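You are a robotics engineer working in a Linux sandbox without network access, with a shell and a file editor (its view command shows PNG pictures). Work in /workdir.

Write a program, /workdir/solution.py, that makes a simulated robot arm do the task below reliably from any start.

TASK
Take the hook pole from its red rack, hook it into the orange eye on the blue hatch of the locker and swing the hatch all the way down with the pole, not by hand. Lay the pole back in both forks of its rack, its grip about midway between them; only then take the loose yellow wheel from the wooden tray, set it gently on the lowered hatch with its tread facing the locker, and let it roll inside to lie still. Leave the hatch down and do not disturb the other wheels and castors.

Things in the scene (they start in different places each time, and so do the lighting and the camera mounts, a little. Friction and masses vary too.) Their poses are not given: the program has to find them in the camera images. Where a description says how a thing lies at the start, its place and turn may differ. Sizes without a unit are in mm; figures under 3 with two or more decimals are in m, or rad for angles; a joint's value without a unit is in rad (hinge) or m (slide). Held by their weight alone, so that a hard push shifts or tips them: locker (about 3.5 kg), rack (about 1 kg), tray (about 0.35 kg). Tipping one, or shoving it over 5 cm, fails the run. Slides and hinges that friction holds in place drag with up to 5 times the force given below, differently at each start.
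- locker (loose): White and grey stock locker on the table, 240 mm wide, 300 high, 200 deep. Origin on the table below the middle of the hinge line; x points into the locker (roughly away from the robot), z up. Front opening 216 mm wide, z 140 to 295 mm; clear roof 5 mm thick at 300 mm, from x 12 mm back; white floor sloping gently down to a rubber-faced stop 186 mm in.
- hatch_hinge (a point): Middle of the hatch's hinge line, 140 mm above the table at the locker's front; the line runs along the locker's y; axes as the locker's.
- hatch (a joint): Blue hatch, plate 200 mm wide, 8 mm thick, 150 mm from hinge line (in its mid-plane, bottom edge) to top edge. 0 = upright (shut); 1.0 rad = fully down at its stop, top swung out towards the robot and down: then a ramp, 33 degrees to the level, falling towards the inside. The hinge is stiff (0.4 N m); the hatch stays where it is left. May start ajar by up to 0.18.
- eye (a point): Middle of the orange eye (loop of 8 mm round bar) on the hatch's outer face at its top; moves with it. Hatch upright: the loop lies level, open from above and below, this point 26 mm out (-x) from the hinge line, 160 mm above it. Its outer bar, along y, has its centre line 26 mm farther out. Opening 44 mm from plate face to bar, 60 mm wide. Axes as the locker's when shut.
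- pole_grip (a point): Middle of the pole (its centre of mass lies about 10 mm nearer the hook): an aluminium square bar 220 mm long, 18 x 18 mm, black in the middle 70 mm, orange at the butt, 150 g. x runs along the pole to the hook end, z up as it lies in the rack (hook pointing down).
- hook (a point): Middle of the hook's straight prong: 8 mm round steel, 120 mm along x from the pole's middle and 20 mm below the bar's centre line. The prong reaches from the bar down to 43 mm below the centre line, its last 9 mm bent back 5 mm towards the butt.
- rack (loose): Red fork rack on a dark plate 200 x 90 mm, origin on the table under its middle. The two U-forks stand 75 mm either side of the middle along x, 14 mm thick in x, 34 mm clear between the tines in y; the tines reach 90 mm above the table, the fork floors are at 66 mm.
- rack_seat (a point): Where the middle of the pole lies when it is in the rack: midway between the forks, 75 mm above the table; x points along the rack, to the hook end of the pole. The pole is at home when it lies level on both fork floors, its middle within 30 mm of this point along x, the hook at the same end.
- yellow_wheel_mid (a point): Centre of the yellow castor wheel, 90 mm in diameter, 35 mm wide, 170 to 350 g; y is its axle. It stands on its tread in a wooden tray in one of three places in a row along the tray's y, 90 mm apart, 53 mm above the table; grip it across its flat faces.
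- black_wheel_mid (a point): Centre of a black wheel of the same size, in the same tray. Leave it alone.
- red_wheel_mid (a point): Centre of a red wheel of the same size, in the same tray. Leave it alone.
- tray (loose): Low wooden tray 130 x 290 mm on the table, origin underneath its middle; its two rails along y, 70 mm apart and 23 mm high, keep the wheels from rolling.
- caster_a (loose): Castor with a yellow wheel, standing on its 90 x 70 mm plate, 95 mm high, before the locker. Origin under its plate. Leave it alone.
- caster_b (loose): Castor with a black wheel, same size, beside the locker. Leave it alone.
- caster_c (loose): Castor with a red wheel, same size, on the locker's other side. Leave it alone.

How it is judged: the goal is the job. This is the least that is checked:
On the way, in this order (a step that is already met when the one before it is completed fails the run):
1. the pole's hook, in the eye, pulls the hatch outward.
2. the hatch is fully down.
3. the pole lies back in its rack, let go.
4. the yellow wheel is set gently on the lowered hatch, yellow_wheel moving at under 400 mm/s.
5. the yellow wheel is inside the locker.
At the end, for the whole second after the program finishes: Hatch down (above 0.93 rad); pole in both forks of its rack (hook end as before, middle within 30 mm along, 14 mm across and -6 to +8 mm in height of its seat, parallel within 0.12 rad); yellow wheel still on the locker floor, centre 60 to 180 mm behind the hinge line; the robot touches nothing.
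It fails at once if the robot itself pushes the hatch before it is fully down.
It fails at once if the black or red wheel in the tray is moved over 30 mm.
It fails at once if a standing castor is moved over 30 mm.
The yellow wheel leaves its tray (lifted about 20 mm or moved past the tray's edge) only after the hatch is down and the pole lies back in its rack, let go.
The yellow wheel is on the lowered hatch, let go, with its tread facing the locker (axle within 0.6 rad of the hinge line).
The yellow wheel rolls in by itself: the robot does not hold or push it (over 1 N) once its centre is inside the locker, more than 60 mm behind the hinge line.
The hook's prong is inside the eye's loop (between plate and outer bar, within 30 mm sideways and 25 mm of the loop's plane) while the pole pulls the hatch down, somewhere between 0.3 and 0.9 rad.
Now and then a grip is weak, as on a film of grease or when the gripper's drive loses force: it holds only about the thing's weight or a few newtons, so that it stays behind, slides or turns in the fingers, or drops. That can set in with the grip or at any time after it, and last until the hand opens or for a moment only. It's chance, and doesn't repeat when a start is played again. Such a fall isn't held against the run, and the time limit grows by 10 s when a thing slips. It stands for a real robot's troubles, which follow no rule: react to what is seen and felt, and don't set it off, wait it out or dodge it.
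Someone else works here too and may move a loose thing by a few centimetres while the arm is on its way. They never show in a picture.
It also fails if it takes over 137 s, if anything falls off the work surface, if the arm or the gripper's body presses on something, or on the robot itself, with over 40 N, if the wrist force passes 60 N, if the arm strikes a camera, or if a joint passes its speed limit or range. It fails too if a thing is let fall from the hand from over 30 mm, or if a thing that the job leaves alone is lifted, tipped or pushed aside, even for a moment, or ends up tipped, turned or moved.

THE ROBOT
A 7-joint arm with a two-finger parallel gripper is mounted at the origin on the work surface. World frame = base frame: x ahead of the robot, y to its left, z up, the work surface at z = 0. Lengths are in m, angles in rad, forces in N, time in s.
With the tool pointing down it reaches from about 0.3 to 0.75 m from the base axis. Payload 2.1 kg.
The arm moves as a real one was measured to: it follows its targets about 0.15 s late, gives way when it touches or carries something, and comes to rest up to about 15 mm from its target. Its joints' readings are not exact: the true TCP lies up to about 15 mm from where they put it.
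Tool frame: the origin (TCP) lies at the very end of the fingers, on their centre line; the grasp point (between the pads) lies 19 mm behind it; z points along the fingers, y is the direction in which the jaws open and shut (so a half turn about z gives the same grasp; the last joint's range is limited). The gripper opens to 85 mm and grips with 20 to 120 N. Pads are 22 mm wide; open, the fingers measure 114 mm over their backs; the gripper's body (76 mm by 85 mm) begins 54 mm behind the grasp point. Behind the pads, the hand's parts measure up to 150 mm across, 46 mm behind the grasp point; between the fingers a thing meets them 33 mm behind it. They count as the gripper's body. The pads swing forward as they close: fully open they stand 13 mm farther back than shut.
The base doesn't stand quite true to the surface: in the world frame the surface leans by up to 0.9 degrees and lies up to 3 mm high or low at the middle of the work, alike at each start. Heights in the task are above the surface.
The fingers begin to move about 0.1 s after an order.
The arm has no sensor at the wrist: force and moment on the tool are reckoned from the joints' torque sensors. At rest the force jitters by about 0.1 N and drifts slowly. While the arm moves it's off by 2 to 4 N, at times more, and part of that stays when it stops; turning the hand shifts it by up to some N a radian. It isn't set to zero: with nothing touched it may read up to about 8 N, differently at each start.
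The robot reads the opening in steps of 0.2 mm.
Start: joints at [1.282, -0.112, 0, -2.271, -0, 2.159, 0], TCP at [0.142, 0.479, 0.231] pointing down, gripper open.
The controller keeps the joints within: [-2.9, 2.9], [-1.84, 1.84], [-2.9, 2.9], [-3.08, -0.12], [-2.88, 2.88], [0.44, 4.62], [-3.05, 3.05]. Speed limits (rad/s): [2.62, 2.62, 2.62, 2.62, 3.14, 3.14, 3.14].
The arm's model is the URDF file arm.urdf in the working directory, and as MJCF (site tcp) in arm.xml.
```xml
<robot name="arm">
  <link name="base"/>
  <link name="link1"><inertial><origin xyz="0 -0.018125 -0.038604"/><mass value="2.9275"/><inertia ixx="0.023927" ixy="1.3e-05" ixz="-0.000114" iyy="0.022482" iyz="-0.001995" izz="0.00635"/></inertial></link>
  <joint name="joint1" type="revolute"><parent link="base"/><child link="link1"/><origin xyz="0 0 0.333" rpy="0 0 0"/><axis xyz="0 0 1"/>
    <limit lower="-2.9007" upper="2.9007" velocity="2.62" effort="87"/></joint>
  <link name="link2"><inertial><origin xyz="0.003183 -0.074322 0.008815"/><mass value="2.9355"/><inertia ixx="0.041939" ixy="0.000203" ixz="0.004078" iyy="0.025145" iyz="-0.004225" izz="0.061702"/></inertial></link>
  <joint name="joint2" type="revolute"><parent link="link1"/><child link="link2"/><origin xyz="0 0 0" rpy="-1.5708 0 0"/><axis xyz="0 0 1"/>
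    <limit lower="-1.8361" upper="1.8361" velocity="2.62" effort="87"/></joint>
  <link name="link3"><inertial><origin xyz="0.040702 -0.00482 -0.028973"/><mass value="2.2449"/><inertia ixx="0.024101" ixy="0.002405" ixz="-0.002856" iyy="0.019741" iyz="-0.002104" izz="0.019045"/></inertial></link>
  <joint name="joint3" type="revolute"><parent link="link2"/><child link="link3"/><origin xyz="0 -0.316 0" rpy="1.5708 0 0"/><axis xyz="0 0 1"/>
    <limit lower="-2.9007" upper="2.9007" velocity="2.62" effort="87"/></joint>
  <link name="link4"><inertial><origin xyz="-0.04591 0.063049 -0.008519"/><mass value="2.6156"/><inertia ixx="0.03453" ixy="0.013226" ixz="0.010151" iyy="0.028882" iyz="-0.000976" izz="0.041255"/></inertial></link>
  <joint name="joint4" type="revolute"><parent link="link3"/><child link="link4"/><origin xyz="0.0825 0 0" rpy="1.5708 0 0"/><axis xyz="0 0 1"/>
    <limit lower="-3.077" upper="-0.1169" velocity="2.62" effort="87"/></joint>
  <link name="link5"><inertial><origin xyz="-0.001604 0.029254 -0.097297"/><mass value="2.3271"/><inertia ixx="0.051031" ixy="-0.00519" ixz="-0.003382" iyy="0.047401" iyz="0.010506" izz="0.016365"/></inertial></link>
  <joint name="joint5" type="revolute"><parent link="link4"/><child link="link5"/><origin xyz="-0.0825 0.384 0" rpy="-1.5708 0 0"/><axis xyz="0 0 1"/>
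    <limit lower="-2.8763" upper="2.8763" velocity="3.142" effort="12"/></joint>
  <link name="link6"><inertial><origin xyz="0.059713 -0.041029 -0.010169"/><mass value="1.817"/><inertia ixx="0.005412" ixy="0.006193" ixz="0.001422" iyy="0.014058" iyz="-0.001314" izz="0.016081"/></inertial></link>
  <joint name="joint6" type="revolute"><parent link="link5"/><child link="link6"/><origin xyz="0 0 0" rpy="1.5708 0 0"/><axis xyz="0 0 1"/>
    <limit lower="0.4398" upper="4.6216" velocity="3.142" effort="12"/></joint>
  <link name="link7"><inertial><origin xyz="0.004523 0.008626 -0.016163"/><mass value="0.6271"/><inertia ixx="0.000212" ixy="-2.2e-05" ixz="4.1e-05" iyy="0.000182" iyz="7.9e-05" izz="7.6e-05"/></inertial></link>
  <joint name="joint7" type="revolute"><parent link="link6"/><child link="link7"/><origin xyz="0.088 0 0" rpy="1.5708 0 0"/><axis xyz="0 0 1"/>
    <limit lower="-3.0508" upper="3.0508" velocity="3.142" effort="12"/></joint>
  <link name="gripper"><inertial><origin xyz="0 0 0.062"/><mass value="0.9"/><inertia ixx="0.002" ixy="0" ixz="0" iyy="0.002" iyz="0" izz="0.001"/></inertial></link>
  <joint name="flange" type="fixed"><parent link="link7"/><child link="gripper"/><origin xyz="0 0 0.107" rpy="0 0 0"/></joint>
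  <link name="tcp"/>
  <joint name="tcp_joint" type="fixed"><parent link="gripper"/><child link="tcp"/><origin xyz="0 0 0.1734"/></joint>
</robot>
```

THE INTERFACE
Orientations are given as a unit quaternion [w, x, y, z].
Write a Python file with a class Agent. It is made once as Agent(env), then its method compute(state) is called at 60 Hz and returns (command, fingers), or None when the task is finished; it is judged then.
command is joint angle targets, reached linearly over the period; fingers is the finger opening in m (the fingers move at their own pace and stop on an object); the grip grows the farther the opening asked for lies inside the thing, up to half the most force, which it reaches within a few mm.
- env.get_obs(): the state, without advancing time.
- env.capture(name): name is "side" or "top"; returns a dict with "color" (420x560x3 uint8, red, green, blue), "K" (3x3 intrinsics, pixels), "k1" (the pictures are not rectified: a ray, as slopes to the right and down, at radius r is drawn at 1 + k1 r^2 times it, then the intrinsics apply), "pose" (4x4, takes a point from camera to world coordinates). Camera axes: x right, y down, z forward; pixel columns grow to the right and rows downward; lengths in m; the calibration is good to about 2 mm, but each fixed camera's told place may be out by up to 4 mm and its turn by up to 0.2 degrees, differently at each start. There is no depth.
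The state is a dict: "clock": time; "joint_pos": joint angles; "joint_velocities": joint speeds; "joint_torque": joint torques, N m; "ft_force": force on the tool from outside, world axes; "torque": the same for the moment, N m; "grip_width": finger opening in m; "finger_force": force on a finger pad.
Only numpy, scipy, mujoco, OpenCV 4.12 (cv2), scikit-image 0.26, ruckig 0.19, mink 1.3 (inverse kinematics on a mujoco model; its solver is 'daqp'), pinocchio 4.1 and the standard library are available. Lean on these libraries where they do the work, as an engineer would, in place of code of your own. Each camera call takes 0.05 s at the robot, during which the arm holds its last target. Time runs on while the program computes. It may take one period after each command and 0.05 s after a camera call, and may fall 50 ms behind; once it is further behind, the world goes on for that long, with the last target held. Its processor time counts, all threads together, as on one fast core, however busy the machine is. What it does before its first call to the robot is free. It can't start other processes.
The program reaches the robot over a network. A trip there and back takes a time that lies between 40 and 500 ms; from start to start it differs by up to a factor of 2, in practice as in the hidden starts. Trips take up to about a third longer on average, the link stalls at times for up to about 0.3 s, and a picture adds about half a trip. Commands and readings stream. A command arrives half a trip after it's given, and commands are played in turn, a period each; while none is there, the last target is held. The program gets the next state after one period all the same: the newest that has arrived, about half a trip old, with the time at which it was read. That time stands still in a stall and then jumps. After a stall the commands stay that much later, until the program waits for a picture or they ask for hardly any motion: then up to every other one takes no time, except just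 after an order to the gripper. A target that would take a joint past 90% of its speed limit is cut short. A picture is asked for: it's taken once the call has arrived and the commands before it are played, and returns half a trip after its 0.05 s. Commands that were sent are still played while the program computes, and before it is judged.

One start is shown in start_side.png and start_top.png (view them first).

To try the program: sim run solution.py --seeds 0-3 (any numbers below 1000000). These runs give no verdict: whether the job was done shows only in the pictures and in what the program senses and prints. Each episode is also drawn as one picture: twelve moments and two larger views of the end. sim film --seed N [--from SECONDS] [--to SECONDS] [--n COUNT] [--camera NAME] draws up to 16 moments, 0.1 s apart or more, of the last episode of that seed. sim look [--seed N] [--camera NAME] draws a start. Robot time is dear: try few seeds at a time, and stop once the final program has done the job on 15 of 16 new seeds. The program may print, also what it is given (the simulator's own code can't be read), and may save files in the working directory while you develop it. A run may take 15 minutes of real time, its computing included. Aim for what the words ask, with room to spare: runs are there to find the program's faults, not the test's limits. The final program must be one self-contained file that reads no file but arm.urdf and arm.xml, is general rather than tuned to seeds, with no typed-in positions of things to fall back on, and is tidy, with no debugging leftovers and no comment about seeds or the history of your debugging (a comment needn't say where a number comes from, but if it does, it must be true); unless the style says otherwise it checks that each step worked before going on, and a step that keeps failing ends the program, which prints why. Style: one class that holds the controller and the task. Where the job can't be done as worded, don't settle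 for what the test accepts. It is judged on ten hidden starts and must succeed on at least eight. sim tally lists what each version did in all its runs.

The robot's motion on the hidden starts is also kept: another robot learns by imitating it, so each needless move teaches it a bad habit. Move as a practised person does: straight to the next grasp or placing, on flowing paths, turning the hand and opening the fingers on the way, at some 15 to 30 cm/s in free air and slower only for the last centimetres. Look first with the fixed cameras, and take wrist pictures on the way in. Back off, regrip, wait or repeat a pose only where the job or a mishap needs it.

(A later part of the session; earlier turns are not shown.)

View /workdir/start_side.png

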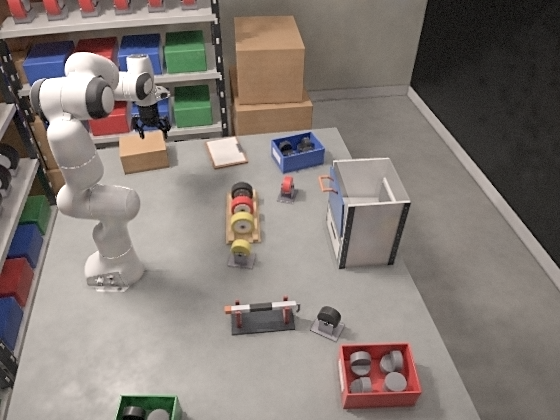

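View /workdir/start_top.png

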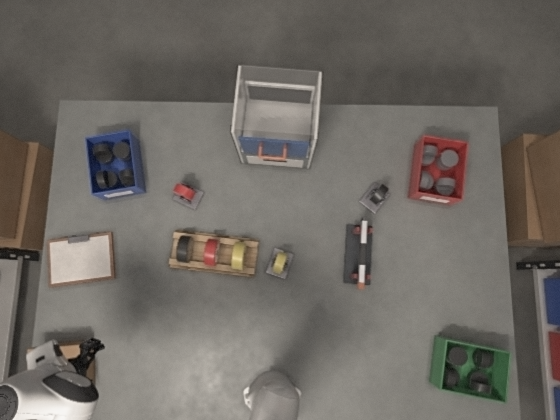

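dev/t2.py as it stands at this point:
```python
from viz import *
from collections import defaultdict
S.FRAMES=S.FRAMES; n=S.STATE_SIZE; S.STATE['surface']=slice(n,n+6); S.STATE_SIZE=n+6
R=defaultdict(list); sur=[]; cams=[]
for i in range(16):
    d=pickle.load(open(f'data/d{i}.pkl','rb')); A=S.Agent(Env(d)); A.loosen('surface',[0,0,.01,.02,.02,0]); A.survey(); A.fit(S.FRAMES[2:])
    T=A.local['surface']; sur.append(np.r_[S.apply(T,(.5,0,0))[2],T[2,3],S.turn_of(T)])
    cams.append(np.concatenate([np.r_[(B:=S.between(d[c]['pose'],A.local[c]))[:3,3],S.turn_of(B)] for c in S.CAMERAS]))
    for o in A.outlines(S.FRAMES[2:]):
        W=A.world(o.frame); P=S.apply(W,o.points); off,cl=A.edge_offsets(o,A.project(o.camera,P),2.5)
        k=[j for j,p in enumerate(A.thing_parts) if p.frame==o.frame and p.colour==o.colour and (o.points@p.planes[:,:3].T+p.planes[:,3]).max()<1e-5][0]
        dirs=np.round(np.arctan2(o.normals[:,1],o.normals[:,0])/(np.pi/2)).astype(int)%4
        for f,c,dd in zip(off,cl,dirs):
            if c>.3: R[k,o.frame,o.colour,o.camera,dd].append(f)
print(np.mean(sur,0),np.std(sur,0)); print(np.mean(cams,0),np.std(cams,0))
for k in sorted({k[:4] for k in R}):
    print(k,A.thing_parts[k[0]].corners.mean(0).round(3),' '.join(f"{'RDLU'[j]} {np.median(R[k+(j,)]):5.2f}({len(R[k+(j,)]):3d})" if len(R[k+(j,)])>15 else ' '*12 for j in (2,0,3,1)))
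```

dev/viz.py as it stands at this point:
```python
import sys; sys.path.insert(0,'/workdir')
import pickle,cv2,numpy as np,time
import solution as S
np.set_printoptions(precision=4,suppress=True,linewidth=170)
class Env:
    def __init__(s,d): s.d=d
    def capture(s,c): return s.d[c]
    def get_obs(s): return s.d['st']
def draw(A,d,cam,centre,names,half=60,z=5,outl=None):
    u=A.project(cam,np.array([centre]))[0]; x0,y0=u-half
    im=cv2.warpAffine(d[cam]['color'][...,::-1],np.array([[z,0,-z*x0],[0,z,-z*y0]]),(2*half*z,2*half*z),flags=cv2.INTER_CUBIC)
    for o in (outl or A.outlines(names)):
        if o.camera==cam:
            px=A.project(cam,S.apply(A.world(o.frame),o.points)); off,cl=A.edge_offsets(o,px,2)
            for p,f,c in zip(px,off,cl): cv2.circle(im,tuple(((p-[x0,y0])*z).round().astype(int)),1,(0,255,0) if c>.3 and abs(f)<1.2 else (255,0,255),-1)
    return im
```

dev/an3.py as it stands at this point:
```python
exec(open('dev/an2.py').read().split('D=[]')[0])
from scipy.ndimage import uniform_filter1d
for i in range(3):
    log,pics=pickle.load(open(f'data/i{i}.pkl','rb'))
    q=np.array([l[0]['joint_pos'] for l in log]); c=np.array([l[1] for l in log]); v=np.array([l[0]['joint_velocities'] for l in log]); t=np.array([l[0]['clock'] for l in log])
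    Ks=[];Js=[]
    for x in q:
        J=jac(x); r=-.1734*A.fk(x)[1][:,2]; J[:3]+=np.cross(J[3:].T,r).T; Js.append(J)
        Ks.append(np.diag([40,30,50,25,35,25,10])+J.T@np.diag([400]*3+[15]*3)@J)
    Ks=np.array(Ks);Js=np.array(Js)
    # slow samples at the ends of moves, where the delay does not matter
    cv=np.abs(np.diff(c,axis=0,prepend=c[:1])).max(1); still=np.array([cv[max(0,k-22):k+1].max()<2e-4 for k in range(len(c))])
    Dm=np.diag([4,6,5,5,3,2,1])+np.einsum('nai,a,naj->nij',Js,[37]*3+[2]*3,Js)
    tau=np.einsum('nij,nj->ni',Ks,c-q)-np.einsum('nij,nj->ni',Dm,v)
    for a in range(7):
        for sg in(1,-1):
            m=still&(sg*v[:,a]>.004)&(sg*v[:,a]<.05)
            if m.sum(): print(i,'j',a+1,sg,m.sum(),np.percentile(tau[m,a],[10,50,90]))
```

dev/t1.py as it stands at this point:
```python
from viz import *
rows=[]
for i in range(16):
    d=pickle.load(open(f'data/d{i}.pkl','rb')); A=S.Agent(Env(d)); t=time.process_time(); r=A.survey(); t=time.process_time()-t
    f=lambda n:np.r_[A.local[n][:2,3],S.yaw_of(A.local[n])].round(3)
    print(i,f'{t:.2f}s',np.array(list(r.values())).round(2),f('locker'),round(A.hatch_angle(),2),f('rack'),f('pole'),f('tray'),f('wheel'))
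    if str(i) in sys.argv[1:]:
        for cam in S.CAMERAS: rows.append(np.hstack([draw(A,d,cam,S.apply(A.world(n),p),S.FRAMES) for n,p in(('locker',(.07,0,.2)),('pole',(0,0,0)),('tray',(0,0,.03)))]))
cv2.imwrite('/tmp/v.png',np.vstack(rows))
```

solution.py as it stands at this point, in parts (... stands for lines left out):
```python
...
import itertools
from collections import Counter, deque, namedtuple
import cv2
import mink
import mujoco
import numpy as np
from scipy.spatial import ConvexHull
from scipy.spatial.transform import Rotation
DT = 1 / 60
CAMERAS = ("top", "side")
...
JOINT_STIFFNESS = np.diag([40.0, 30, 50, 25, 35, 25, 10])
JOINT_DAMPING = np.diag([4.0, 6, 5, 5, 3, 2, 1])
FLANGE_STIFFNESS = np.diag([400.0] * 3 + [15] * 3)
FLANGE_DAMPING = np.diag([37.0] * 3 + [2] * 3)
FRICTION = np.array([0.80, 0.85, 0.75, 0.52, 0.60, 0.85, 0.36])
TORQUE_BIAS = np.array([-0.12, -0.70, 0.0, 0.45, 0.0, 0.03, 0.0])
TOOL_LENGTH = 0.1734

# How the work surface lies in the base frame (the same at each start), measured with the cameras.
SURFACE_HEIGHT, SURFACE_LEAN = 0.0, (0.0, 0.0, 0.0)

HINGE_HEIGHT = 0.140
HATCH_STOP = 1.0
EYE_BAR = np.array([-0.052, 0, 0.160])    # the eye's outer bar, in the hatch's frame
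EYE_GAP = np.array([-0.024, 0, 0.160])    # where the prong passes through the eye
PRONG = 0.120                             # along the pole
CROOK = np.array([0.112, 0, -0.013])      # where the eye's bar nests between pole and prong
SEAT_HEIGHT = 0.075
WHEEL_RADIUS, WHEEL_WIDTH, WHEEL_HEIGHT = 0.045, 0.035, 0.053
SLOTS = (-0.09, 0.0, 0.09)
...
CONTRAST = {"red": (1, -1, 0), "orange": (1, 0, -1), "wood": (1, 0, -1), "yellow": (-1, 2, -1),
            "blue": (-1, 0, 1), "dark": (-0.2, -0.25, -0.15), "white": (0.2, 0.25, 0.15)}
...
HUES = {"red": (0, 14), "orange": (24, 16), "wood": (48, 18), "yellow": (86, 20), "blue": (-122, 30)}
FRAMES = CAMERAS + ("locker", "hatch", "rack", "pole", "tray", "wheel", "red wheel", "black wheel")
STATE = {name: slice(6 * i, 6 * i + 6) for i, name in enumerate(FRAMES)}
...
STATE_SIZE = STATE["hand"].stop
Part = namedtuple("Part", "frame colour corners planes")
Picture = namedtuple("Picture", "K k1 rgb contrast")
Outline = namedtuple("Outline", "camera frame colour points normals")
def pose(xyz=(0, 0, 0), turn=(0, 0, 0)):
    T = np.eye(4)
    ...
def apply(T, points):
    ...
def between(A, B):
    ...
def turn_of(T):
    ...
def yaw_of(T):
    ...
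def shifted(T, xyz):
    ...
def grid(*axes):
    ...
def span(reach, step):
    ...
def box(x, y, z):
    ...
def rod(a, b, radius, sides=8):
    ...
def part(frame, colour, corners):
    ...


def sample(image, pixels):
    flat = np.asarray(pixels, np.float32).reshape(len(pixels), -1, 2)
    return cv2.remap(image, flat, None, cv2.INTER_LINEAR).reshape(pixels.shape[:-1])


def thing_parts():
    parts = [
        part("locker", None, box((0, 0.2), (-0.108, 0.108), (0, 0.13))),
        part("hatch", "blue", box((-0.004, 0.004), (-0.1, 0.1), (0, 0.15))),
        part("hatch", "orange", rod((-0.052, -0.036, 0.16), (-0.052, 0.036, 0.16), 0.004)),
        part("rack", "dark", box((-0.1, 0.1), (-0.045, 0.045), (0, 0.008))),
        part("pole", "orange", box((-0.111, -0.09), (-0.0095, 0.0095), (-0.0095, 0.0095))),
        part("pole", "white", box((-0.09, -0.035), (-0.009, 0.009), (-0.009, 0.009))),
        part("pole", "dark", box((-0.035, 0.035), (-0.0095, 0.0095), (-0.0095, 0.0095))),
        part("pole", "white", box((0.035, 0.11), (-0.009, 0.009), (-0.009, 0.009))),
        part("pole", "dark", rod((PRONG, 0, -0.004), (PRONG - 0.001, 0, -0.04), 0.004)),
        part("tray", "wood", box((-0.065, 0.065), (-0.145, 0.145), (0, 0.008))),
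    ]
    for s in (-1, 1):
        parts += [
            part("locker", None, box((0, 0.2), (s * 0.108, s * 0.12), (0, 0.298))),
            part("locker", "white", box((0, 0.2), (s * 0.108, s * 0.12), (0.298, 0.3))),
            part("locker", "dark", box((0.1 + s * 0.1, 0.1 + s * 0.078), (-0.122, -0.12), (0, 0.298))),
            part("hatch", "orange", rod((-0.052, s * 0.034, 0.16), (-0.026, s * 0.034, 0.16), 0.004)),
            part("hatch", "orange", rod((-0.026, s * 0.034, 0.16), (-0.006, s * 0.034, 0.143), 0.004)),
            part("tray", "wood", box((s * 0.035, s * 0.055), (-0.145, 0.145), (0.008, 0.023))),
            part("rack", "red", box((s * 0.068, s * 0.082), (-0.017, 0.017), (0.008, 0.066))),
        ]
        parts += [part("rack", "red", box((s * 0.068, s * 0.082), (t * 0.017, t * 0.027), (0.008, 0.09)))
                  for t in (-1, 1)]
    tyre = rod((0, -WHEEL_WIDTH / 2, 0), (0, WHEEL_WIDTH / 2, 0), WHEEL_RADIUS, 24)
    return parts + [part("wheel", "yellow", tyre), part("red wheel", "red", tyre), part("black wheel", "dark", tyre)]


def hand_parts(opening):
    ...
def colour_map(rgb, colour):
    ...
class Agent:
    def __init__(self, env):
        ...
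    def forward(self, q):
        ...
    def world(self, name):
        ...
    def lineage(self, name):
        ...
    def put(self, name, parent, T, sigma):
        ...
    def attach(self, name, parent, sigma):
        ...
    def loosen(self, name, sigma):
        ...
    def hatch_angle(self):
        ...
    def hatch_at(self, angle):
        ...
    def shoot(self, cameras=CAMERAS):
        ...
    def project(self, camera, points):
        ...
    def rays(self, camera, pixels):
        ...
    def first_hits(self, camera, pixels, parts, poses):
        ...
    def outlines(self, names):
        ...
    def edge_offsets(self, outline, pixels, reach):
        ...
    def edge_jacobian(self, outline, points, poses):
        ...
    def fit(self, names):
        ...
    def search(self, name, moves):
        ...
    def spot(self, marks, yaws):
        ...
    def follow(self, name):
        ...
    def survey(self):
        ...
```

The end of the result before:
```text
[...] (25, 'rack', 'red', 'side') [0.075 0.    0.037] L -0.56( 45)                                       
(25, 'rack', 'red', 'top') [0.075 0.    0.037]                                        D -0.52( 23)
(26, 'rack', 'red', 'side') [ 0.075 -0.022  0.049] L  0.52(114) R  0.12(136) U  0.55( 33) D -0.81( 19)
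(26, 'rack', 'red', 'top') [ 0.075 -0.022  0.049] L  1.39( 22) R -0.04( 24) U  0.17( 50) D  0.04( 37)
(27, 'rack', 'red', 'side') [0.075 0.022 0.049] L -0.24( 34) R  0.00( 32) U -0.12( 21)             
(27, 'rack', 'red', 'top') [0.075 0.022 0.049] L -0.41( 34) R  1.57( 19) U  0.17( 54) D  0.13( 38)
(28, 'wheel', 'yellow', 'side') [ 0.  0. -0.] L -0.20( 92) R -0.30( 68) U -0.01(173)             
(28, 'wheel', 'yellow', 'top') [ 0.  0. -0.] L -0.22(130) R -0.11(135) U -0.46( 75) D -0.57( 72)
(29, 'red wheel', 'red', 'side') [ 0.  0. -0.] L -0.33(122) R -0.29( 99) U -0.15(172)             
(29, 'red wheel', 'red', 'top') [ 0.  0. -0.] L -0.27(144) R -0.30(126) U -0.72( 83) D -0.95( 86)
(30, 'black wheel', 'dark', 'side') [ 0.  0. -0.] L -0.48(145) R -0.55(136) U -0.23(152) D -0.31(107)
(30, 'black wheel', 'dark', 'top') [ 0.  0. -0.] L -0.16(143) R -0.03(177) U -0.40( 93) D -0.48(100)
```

```bash
cd /workdir; python - <<'E'
import re
s=open('dev/part_head.py').read()
s=s.replace("0.0, (0.0, 0.0, 0.0)","0.0066, (0.0090, 0.0074, 0.0)")
s=s.replace("0.16), 0.004)","0.16), eye_bar)").replace("0.143), 0.004)","0.143), eye_bar)")
s=s.replace("def thing_parts():\n","def thing_parts():\n    eye_bar = 0.0065    # the cameras blur colour, so the eye looks thicker than it is\n")
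s=s.replace('"white", box((0, 0.2), (s * 0.108,','"white", box((0, 0.2), (s * 0.110,').replace('None, box((0, 0.2), (s * 0.108,','None, box((0, 0.2), (s * 0.110,')
s=s.replace("s * 0.055), (-0.145","s * 0.058), (-0.145")
s=s.replace("(-0.006, s * 0.034, 0.143)","(-0.009, s * 0.034, 0.145)")
open('dev/part_head.py','w').write(s)
E
cat dev/part_head.py dev/part_init.py dev/part_see.py > solution.py; export OMP_NUM_THREADS=1; python dev/t2.py | grep -E "^\[|hatch|locker"
cat > dev/t3.py <<'E'
from viz import *
for i in range(3):
    log,pics=pickle.load(open(f'data/i{i}.pkl','rb'))
    E=Env(pics[0]); A=S.Agent(E); A.survey(); ims=[]
    for d in pics[1:]:
        E.d=d; A.shoot(); A.loosen('hand',[.002]*7); t=time.process_time(); r=A.fit(['hand']); t=time.process_time()-t
        H=A.world('hand'); print(i,f'{t:.3f}',r,(H[:3,3]-A.forward(d['st']['joint_pos'])[:3,3])*1e3,A.joint_error*1e3)
        ims.append(np.vstack([draw(A,d,c,S.apply(H,(0,0,-.18 if c=='side' else -.25)),['hand'],half=64,z=4) for c in S.CAMERAS]))
    if i==int(sys.argv[1]): cv2.imwrite('/tmp/v.png',np.hstack([ims[k] for k in (0,1,3,4)]))
E
python dev/t3.py 0
```

View /tmp/v.png

```text
[0.0042 0.0084 0.0081 0.0085 0.    ] [0.0017 0.0025 0.0022 0.0024 0.    ]
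[ 0.0008 -0.0002  0.0004 -0.0006 -0.0001 -0.0002 -0.0002 -0.0008  0.0005  0.0003  0.0006 -0.0004] [0.0008 0.0009 0.0011 0.0007 0.0008 0.001  0.0009 0.0009 0.0011 0.0011 0.0011 0.0008]
(1, 'hatch', 'blue', 'side') [0.    0.    0.075] L  0.31(106) R  0.61(193)                          
(1, 'hatch', 'blue', 'top') [0.    0.    0.075] L -0.48( 31) R -0.13( 31) U  0.42(306) D  0.06( 81)
(2, 'hatch', 'orange', 'side') [-0.052  0.     0.16 ] L  0.48(151) R  0.12(102) U  0.41( 28) D -0.53( 16)
(2, 'hatch', 'orange', 'top') [-0.052  0.     0.16 ] L  0.59( 29) R  0.97( 31) U  0.01(205) D  0.29(270)
(11, 'locker', 'white', 'side') [ 0.1   -0.115  0.299]                           U -0.29(283) D  0.01(306)
(11, 'locker', 'white', 'top') [ 0.1   -0.115  0.299] L -0.45(289) R -0.11(307)                          
(12, 'locker', 'dark', 'side') [ 0.011 -0.121  0.149] L -0.14(288) R -0.29(289) U -0.13( 32) D -0.14( 32)
(12, 'locker', 'dark', 'top') [ 0.011 -0.121  0.149] L -0.18( 99) R -0.07( 28)                          
(13, 'hatch', 'orange', 'side') [-0.039 -0.034  0.16 ] L  1.55( 21)              U  0.68( 69) D  0.01( 87)
(13, 'hatch', 'orange', 'top') [-0.039 -0.034  0.16 ] L  0.28( 71) R  0.16( 98) U  0.36( 16) D  0.58( 16)
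(14, 'hatch', 'orange', 'side') [-0.018 -0.034  0.152]              R -0.31( 34) U  0.25( 78) D  0.12( 66)
(14, 'hatch', 'orange', 'top') [-0.018 -0.034  0.152] L  0.13( 67) R  0.08( 66) U -0.82( 36)             
(20, 'locker', 'white', 'side') [0.1   0.115 0.299]                           U  0.09(319) D -0.03(266)
(20, 'locker', 'white', 'top') [0.1   0.115 0.299] L -0.03(309) R -0.63(297) U -0.47( 16)             
(21, 'locker', 'dark', 'side') [ 0.189 -0.121  0.149] L -0.17(290) R  0.09(289) U -0.12( 32) D -0.07( 30)
(21, 'locker', 'dark', 'top') [ 0.189 -0.121  0.149] L  0.04( 41) R  0.59( 35)                          
(22, 'hatch', 'orange', 'side') [-0.039  0.034  0.16 ]                           U  0.49( 77) D  0.28( 56)
(22, 'hatch', 'orange', 'top') [-0.039  0.034  0.16 ] L  0.06(103) R  0.30( 76)                          
(23, 'hatch', 'orange', 'side') [-0.018  0.034  0.152]              R -0.32( 31) U  0.44( 78) D  0.29( 61)
(23, 'hatch', 'orange', 'top') [-0.018  0.034  0.152] L  0.06( 65) R  0.11( 68) U -0.80( 38)             
0 0.063 {'hand': np.float64(0.436241610738255)} [-4.8167  1.3527 -3.8673] [ 4.526   6.6478  4.8385 -0.2893 -3.5587 -6.8118  0.1227]
0 0.061 {'hand': np.float64(0.3287671232876712)} [-3.2434  2.5108 -6.5856] [ 3.8033 10.5472  6.7956 -2.2782 -8.77   -8.507   0.9971]
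0 0.062 {'hand': np.float64(0.2900763358778626)} [-5.4115  3.5494 -6.8495] [ 5.0121 11.3149  6.9993 -2.5763 -8.4283 -9.4159  1.2257]
0 0.075 {'hand': np.float64(0.31746031746031744)} [-2.7048  8.7569 -8.9009] [  6.1008  13.6953   7.9933  -3.4213  -6.0965 -11.4562   0.6022]
0 0.071 {'hand': np.float64(0.4911242603550296)} [ -3.6439   9.6164 -10.5065] [  6.2824  15.5976   8.1184  -5.017   -5.8686 -11.9531  -0.1316]
1 0.064 {'hand': np.float64(0.45695364238410596)} [-6.5517  2.9883 -3.8973] [  6.4665   7.5787   6.5003   1.5117   0.7096 -10.9883   1.3736]
1 0.064 {'hand': np.float64(0.3333333333333333)} [-5.2987  3.9176 -6.201 ] [  4.6254   8.1421   6.1088  -2.4186  -2.8871 -15.6733   2.332 ]
1 0.059 {'hand': np.float64(0.2992125984251969)} [-7.0536  4.0253 -6.5876] [  4.5886  10.536    5.9228  -1.2929  -1.7674 -17.6323   2.8537]
1 0.070 {'hand': np.float64(0.3879310344827586)} [-3.8614  9.3516 -8.1476] [  5.0904  12.9614   6.7309  -0.5771   0.0625 -21.3575   2.1461]
1 0.061 {'hand': np.float64(0.5375)} [-4.5147  9.1402 -8.5929] [  4.6455  13.9837   6.2761  -0.1473  -0.754  -22.9637   1.6372]
2 0.064 {'hand': np.float64(0.4852941176470588)} [-1.2858  2.4737 -0.1149] [ 3.6105  2.9944  4.1047  3.8619 -5.9869 -3.5909 -0.6852]
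2 0.065 {'hand': np.float64(0.42028985507246375)} [0.3336 1.8311 3.2265] [ 2.6655 -4.003   2.894   3.4875 -2.5631 -2.9673  0.7529]
2 0.062 {'hand': np.float64(0.2631578947368421)} [0.8977 1.7117 2.5833] [ 2.4703 -4.2703  2.205   1.9199 -1.7864 -1.9205  1.043 ]
2 0.064 {'hand': np.float64(0.29133858267716534)} [2.6881 0.6794 3.9945] [ 2.0312 -5.7697  1.5727  3.3796  2.4079 -2.6098  0.9497]
2 0.062 {'hand': np.float64(0.3333333333333333)} [2.4049 0.4375 3.5194] [ 1.47   -4.3811  1.2549  3.9535  2.8996 -3.1394  1.0881]
```

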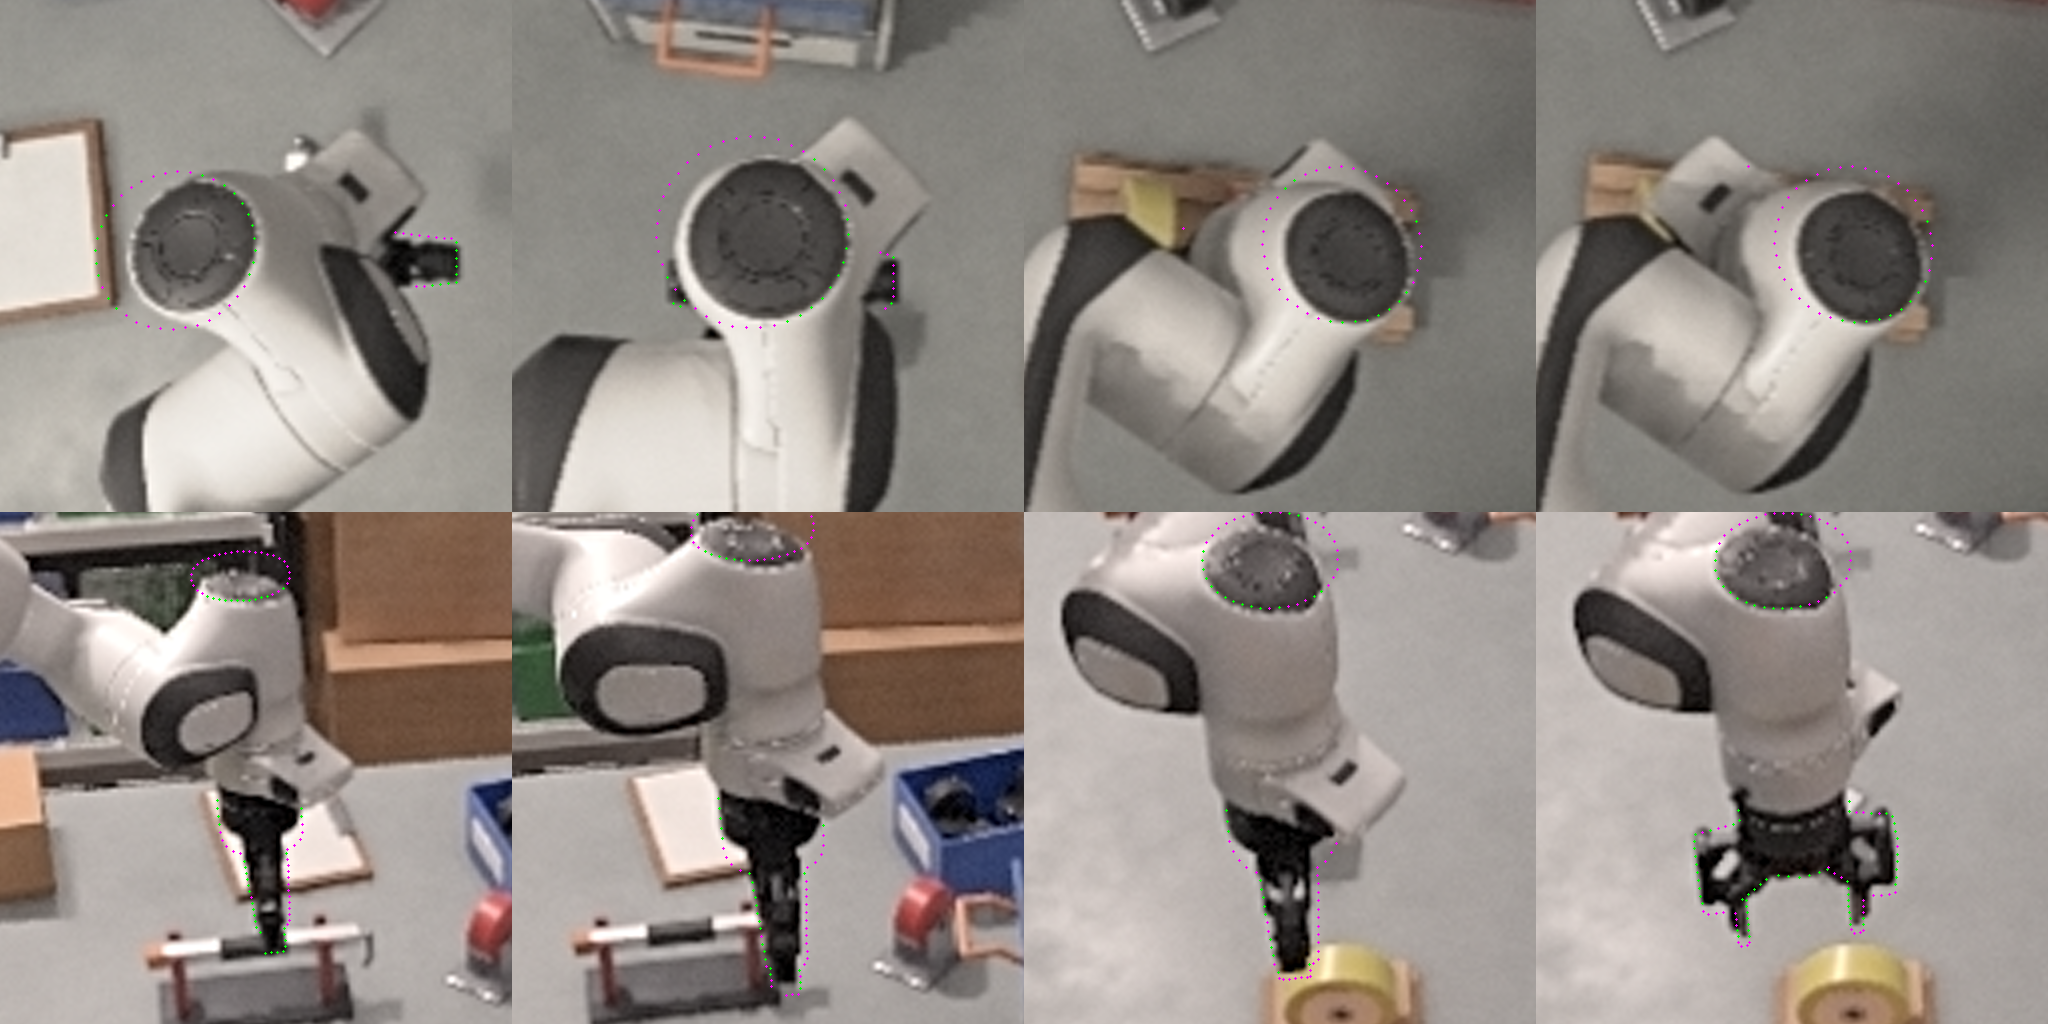

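```bash
cd /workdir; cat > dev/t4.py <<'E'
from viz import *
from solution import part,rod,box,TOOL_LENGTH
import glob
P=dict(cap_r=.032,cap_z=.186,cap_x=0.,base_r=.0375,base_z=.042,tip_r=.025,tip_z=.07,lx=.0175,kx=.0135,ox=.0135,ky=.005,kz=.004,oy=.045,oz=.1,fx=.011,fy=.008,fz=.051)
cur=dict(P)
def hp(opening):
    p=type('p',(),cur); flange=-TOOL_LENGTH
    ky = opening / 2 + 0.0257; kz = flange + 0.0717 + np.sqrt(0.0666 ** 2 - (ky - 0.0132) ** 2)
    parts = [part("hand", "dark", rod((0, 0, flange - p.cap_z-.002), (0, 0, flange - p.cap_z), p.cap_r, 24)),
        part("hand", "dark", np.r_[rod((0, 0, flange), (0, 0, flange + p.base_z), p.base_r, 16),box((-p.tip_r,p.tip_r),(-.036,.036),(flange+p.tip_z,))]),
        part("hand", None, rod((0, 0, flange - 0.17), (0, 0, flange), 0.043, 12)),
        part("hand", None, rod((0.02, 0.02, flange - 0.03), (0.065, 0.065, flange - 0.03), 0.032))]
    for s in (-1, 1):
        linkage = np.r_[box((-p.lx, p.lx), (s * 0.008, s * 0.04), (flange + 0.066,)),
                        box((-p.ox, p.ox), (s * (p.oy + 0.33 * opening),), (flange + p.oz - 0.45 * opening,)),
                        box((-p.kx, p.kx), (s * (ky - 0.012), s * (ky + p.ky)), (kz + p.kz,))]
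        finger = box((-p.fx, p.fx), (s * opening / 2, s * (opening / 2 + p.fy)), (kz + 0.008, kz + p.fz))
        parts += [part("hand", "dark", linkage), part("hand", "dark", finger)]
    return parts
S.hand_parts=hp
import copy
runs=[]
for i in range(3):
    log,pics=pickle.load(open(f'data/i{i}.pkl','rb')); E=Env(pics[0]); A=S.Agent(E); A.survey(); runs.append((A,E,pics,A.cov.copy(),dict(A.local)))
def score(A,d):
    A.robot_parts[:8]=hp(d['st']['grip_width']); s=0;n=0
    for o in A.outlines(['hand']):
        off,cl=A.edge_offsets(o,A.project(o.camera,S.apply(A.world('hand'),o.points)),3); s+=np.sum(cl*np.minimum(off**2,4)); n+=cl.sum()
    return s/n
for it in range(4):
    snaps=[]
    for A,E,pics,cov,loc in runs:
        A.local=dict(loc)
        for rep in range(2):
            A.cov=cov.copy()
            for d in pics[1:]:
                E.d=d; A.shoot(); A.loosen('hand',[.001]*7); r=A.fit(['hand'])
                if rep: B=copy.copy(A); B.local=dict(A.local); B.joint_error=A.joint_error.copy(); snaps.append((B,d)); print(round(r['hand'],2),((A.world('hand')[:3,3]-A.forward(d['st']['joint_pos'])[:3,3])*1e3).round(1),end=' ')
        print(A.joint_error*1e3); A.joint_error*=.7
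    f=lambda:sum(score(*x) for x in snaps)
    for k in P:
        if k=='cap_x': continue
        v=cur[k]; h=.0015; y=[]
        for dv in(-h,0,h): cur[k]=v+dv; y.append(f())
        c=y[0]-2*y[1]+y[2]; cur[k]=v+(np.clip(h*(y[0]-y[2])/(2*c),-.003,.003) if c>0 else h*np.sign(y[0]-y[2]))
    print(f()/15,{k:round(float(v),4) for k,v in cur.items()})
ims=[np.vstack([draw(A,d,c,S.apply(A.world('hand'),(0,0,-.18 if c=='side' else -.25)),['hand'],half=64,z=4) for c in S.CAMERAS]) for A,d in [snaps[k] for k in (0,6,13,4)]]
cv2.imwrite('/tmp/v.png',np.hstack(ims))
E
OMP_NUM_THREADS=1 python dev/t4.py
```

View /tmp/v.png

```text
0.78 [-6.5  0.  -4.7] 0.56 [-4.3  6.5 -5.8] 0.6 [-6.3  5.5 -5.5] 0.67 [-3.   9.  -6.2] 0.66 [-3.5  9.2 -6.6] [  4.2638  -0.7395   1.2394 -16.446   20.5062  -0.7365   4.8468]
0.78 [-7.6  1.2 -3.2] 0.65 [-5.6  7.  -5.5] 0.59 [-7.3  6.  -5. ] 0.7 [-3.5 10.4 -5.5] 0.69 [-4.1 10.7 -6.2] [  6.1225  -4.6469   1.2476 -19.6384  20.2402  -2.1977   4.6545]
0.74 [-4.8  1.3 -0.8] 0.59 [-4.2  4.9 -2.7] 0.54 [-5.6  4.2 -2.7] 0.65 [-2.8  8.3 -3.3] 0.64 [-3.   8.8 -3.8] [  4.0642  -7.3322   4.5324 -17.0428   9.9303  -1.2747  -0.217 ]
0.7954875891319847 {'cap_r': 0.0327, 'cap_z': 0.1845, 'cap_x': 0.0, 'base_r': 0.0373, 'base_z': 0.0429, 'tip_r': 0.028, 'tip_z': 0.0715, 'lx': 0.0145, 'kx': 0.0114, 'ox': 0.0123, 'ky': 0.002, 'kz': 0.0038, 'oy': 0.0461, 'oz': 0.0987, 'fx': 0.009, 'fy': 0.0089, 'fz': 0.0495}
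0.77 [-8.3 -1.1 -4.5] 0.7 [-6.   6.4 -5.6] 0.64 [-7.8  5.1 -5.5] 0.71 [-3.9  9.  -5.9] 0.76 [-4.1  9.2 -6.2] [  3.3365  -1.5312   2.3486 -15.548   17.3825  -4.6896  -1.8793]
0.79 [-9.1 -0.5 -3.2] 0.71 [-6.8  6.3 -5.4] 0.63 [-8.3  5.2 -5.2] 0.7 [-4.2  9.7 -5.4] 0.75 [-4.6  9.7 -6. ] [  5.1705  -4.0162   1.5585 -18.1714  14.9722  -3.9663   1.952 ]
0.73 [-8.1 -1.  -2.4] 0.73 [-6.8  5.6 -4.6] 0.57 [-8.2  4.8 -4.4] 0.69 [-4.   9.6 -4.4] 0.69 [-4.1  9.7 -4.8] [  3.0214  -5.8621   5.5628 -17.0039  11.4141  -5.5592  -6.0695]
0.7182883039601863 {'cap_r': 0.0328, 'cap_z': 0.183, 'cap_x': 0.0, 'base_r': 0.0357, 'base_z': 0.0444, 'tip_r': 0.0287, 'tip_z': 0.0714, 'lx': 0.0158, 'kx': 0.0104, 'ox': 0.0117, 'ky': 0.0029, 'kz': 0.0027, 'oy': 0.046, 'oz': 0.0972, 'fx': 0.007, 'fy': 0.0101, 'fz': 0.0477}
0.76 [-8.7 -1.1 -4.9] 0.73 [-5.9  6.8 -5.5] 0.68 [-7.7  5.4 -5.5] 0.76 [-3.7  9.  -5.9] 0.79 [-3.8  9.  -6.2] [  3.2088   0.38     2.3365 -13.0264  17.6568  -6.4987  -5.1867]
0.78 [-8.9 -0.5 -3.3] 0.73 [-6.6  5.9 -5.1] 0.65 [-8.   5.  -4.8] 0.72 [-4.   9.2 -5. ] 0.78 [-4.2  9.1 -5.7] [  5.0535  -2.4027   1.3753 -15.1449  13.9907  -5.8988  -1.644 ]
0.74 [-8.3 -0.2 -2.5] 0.75 [-6.5  6.4 -4.4] 0.61 [-7.9  5.3 -4.4] 0.72 [-3.4  9.7 -4.4] 0.72 [-3.3  9.6 -4.9] [  2.5545  -3.1373   6.0438 -13.924   13.49    -6.8145  -9.9001]
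0.6843818887077435 {'cap_r': 0.0328, 'cap_z': 0.1813, 'cap_x': 0.0, 'base_r': 0.0359, 'base_z': 0.0444, 'tip_r': 0.0289, 'tip_z': 0.0699, 'lx': 0.0173, 'kx': 0.0097, 'ox': 0.0116, 'ky': 0.0042, 'kz': 0.0025, 'oy': 0.0458, 'oz': 0.0974, 'fx': 0.0082, 'fy': 0.0103, 'fz': 0.0473}
0.73 [-8.1 -0.7 -4. ] 0.7 [-5.7  6.6 -4.9] 0.7 [-7.3  5.3 -4.8] 0.78 [-3.4  8.6 -5.1] 0.78 [-3.5  8.5 -5.4] [  2.9529   0.4767   2.285  -10.6671  17.2019  -8.5416  -4.7183]
0.78 [-8.5  0.  -2.4] 0.75 [-6.5  6.2 -4.2] 0.67 [-7.7  5.2 -4. ] 0.74 [-3.6  9.1 -4.1] 0.76 [-3.8  8.9 -4.7] [  5.1102  -2.8483   1.2428 -12.8384  14.8799  -8.4571  -1.7683]
0.76 [-7.6  0.4 -2.2] 0.76 [-6.   6.6 -3.6] 0.64 [-7.1  5.6 -3.6] 0.74 [-2.7  9.3 -3.6] 0.72 [-2.7  9.2 -4.3] [  1.8362  -2.3787   6.4661 -11.2597  14.5121  -8.2249  -9.005 ]
0.6812124891295405 {'cap_r': 0.0329, 'cap_z': 0.1806, 'cap_x': 0.0, 'base_r': 0.0357, 'base_z': 0.0459, 'tip_r': 0.0292, 'tip_z': 0.07, 'lx': 0.017, 'kx': 0.0099, 'ox': 0.0097, 'ky': 0.0047, 'kz': 0.0023, 'oy': 0.0459, 'oz': 0.0959, 'fx': 0.0081, 'fy': 0.0133, 'fz': 0.0443}
```

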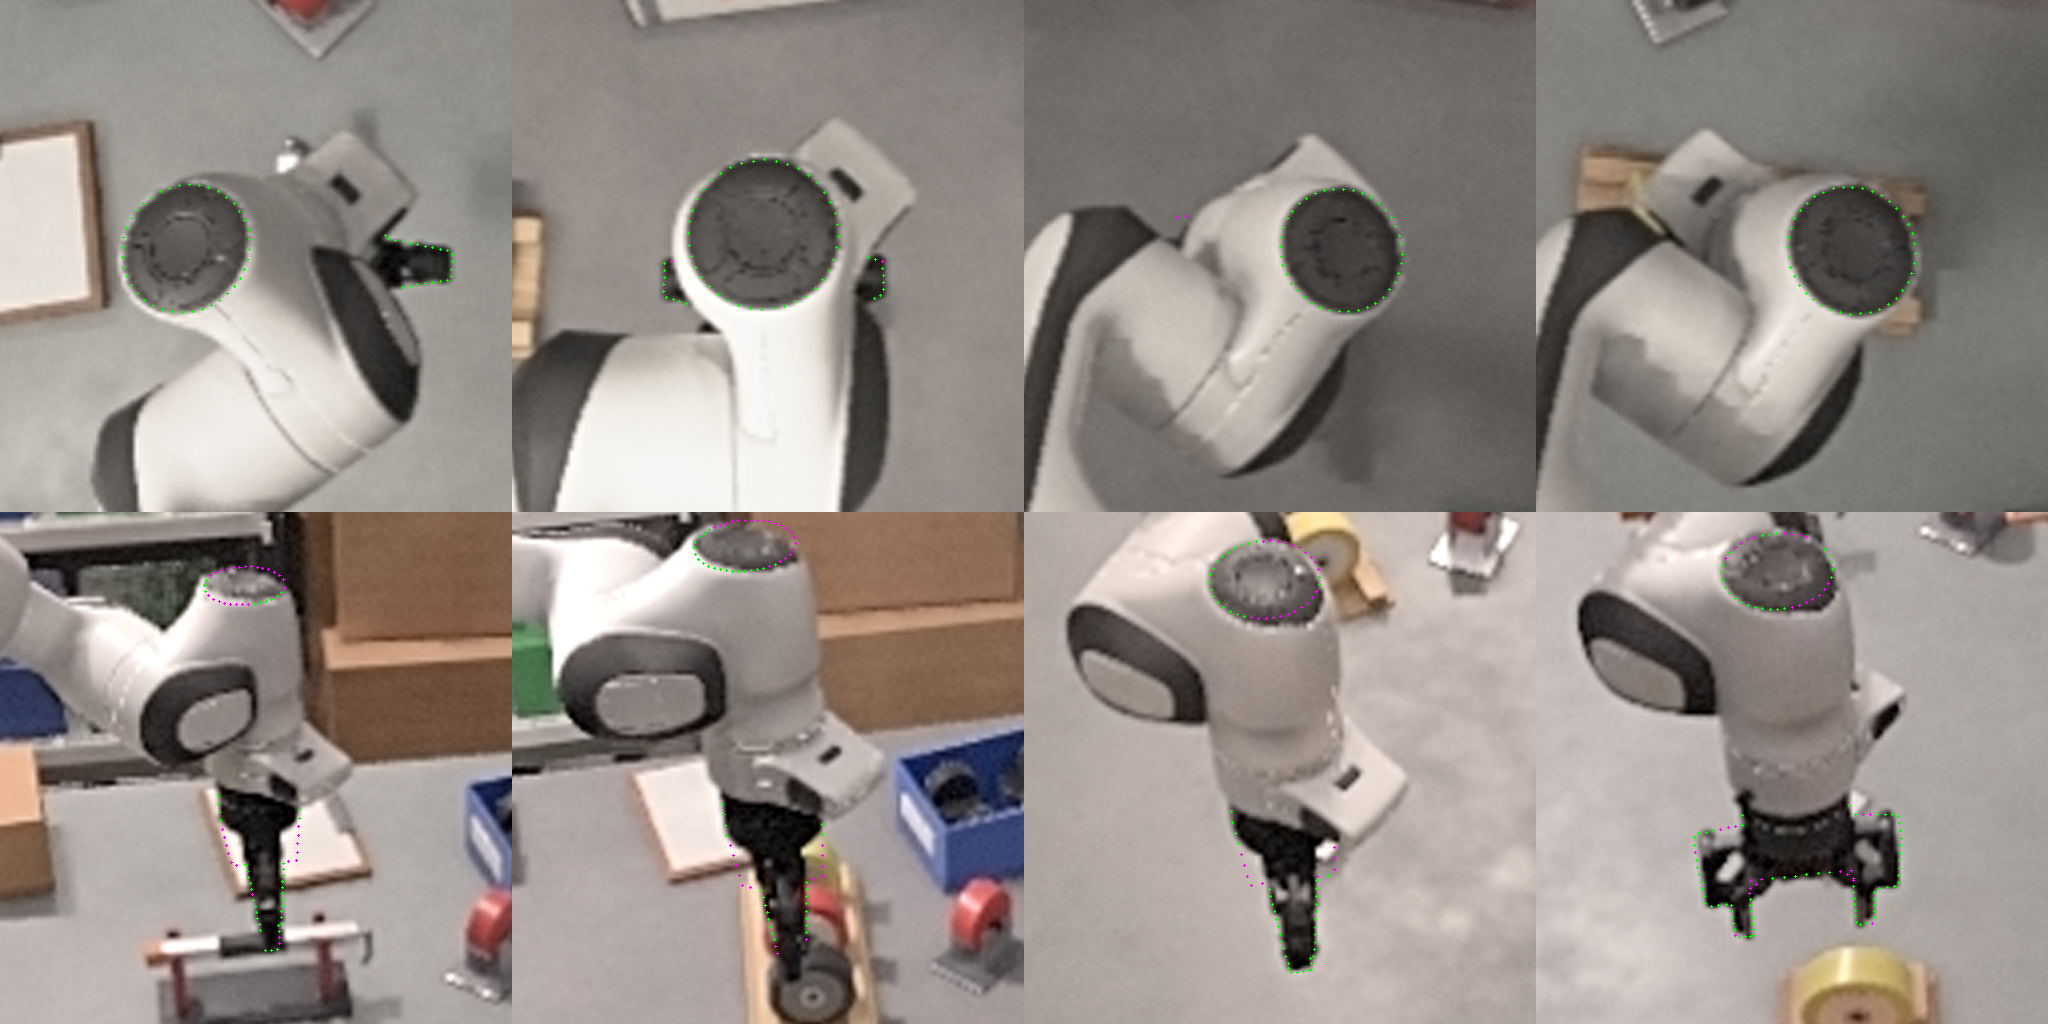

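```bash
cd /workdir; python - <<'E'
s=open('dev/t4.py').read()
s=s.replace(s[s.index('P=dict'):s.index('cur=dict')],"P=dict(cap_r=.033,cap_z=.182,cap_x=0.,cap_t=.02,base_r=.0365,base_z=.04,tip_r=.018,tip_z=.07,lx=.0165,kx=.012,ox=.012,ky=.004,kz=.003,oy=.046,oz=.098,fx=.01,fy=.008,fz=.0495)\n")
s=s.replace("def hp(opening):","def hp(opening,q7=0):")
s=s.replace("rod((0, 0, flange - p.cap_z-.002), (0, 0, flange - p.cap_z), p.cap_r, 24)","S.apply(S.pose(turn=(0,0,-q7))@S.pose((p.cap_x,0,flange-p.cap_z),(0,-p.cap_t*10,0)),rod((0,0,-.002),(0,0,0),p.cap_r,24))")
s=s.replace("flange - 0.17)","flange - 0.16)").replace("(-.036,.036)","(-.03,.03)")
s=s.replace("hp(d['st']['grip_width'])","hp(d['st']['grip_width'],d['st']['joint_pos'][6])")
s=s.replace("A.shoot(); A.loosen","A.shoot(); A.robot_parts[:8]=hp(d['st']['grip_width'],d['st']['joint_pos'][6]); A.loosen")
s=s.replace("if k=='cap_x'","if k in('fx','fy','fz')").replace("range(4):\n    snaps","range(6):\n    snaps")
open('dev/t4.py','w').write(s)
E
OMP_NUM_THREADS=1 python dev/t4.py | tail -8
```

View /tmp/v.png

```text
0.87 [-5.4 -0.3  0.3] 0.83 [-4.1  5.1 -0.6] 0.77 [-4.3  3.8 -0.9] 0.92 [-1.6  5.5 -1.3] 0.73 [-1.5  5.6 -1.3] [-0.6361 -3.6291  5.3948 -5.7195 10.0275 -7.9773 -1.5873]
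0.87 [-6.5  0.1  0.5] 0.81 [-5.3  5.3 -0.8] 0.77 [-5.3  4.2 -0.8] 0.88 [-2.   6.6 -1.1] 0.72 [-2.   6.6 -1.4] [ 1.9418 -5.7504  4.2297 -8.2516  9.1699 -8.3165 -3.0208]
0.85 [-5.8  0.5 -0.9] 0.79 [-4.2  4.5 -0.8] 0.7 [-4.5  3.7 -1. ] 0.91 [-1.5  6.3 -1.1] 0.7 [-1.2  6.3 -1.2] [-2.0761 -4.8349  9.6271 -6.9128  6.7924 -7.1541 -7.8859]
0.5236291982336924 {'cap_r': 0.0336, 'cap_z': 0.1734, 'cap_x': 0.0019, 'cap_t': 0.0188, 'base_r': 0.0363, 'base_z': 0.0413, 'tip_r': 0.0123, 'tip_z': 0.0696, 'lx': 0.0172, 'kx': 0.01, 'ox': 0.0111, 'ky': 0.0046, 'kz': 0.0047, 'oy': 0.0447, 'oz': 0.0948, 'fx': 0.01, 'fy': 0.008, 'fz': 0.0495}
0.88 [-4.7 -0.4  1.9] 0.83 [-4.   5.2  0.6] 0.76 [-3.9  3.8  0.2] 0.91 [-1.3  5.  -0.3] 0.73 [-1.3  4.9 -0.4] [-0.8707 -4.6866  5.3276 -4.5101  8.6993 -8.633   0.2088]
0.87 [-6.2 -0.1  1.4] 0.8 [-5.3  5.2  0.1] 0.78 [-5.   4.2  0.1] 0.9 [-1.8  6.2 -0.2] 0.71 [-1.9  6.1 -0.6] [ 1.7008 -6.8019  4.1443 -7.2087  8.1655 -9.2712 -1.5734]
0.84 [-5.5  0.3 -0.1] 0.82 [-4.2  4.6  0.1] 0.71 [-4.2  3.7 -0.1] 0.92 [-1.2  5.9 -0.2] 0.69 [-0.9  5.8 -0.2] [-2.2774 -6.0019  9.5584 -5.8292  5.9818 -7.9201 -6.6444]
0.5311991390224307 {'cap_r': 0.0336, 'cap_z': 0.1725, 'cap_x': 0.002, 'cap_t': 0.0203, 'base_r': 0.0364, 'base_z': 0.0409, 'tip_r': 0.0125, 'tip_z': 0.0666, 'lx': 0.0176, 'kx': 0.0098, 'ox': 0.0101, 'ky': 0.0044, 'kz': 0.0049, 'oy': 0.0446, 'oz': 0.0947, 'fx': 0.01, 'fy': 0.008, 'fz': 0.0495}
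```

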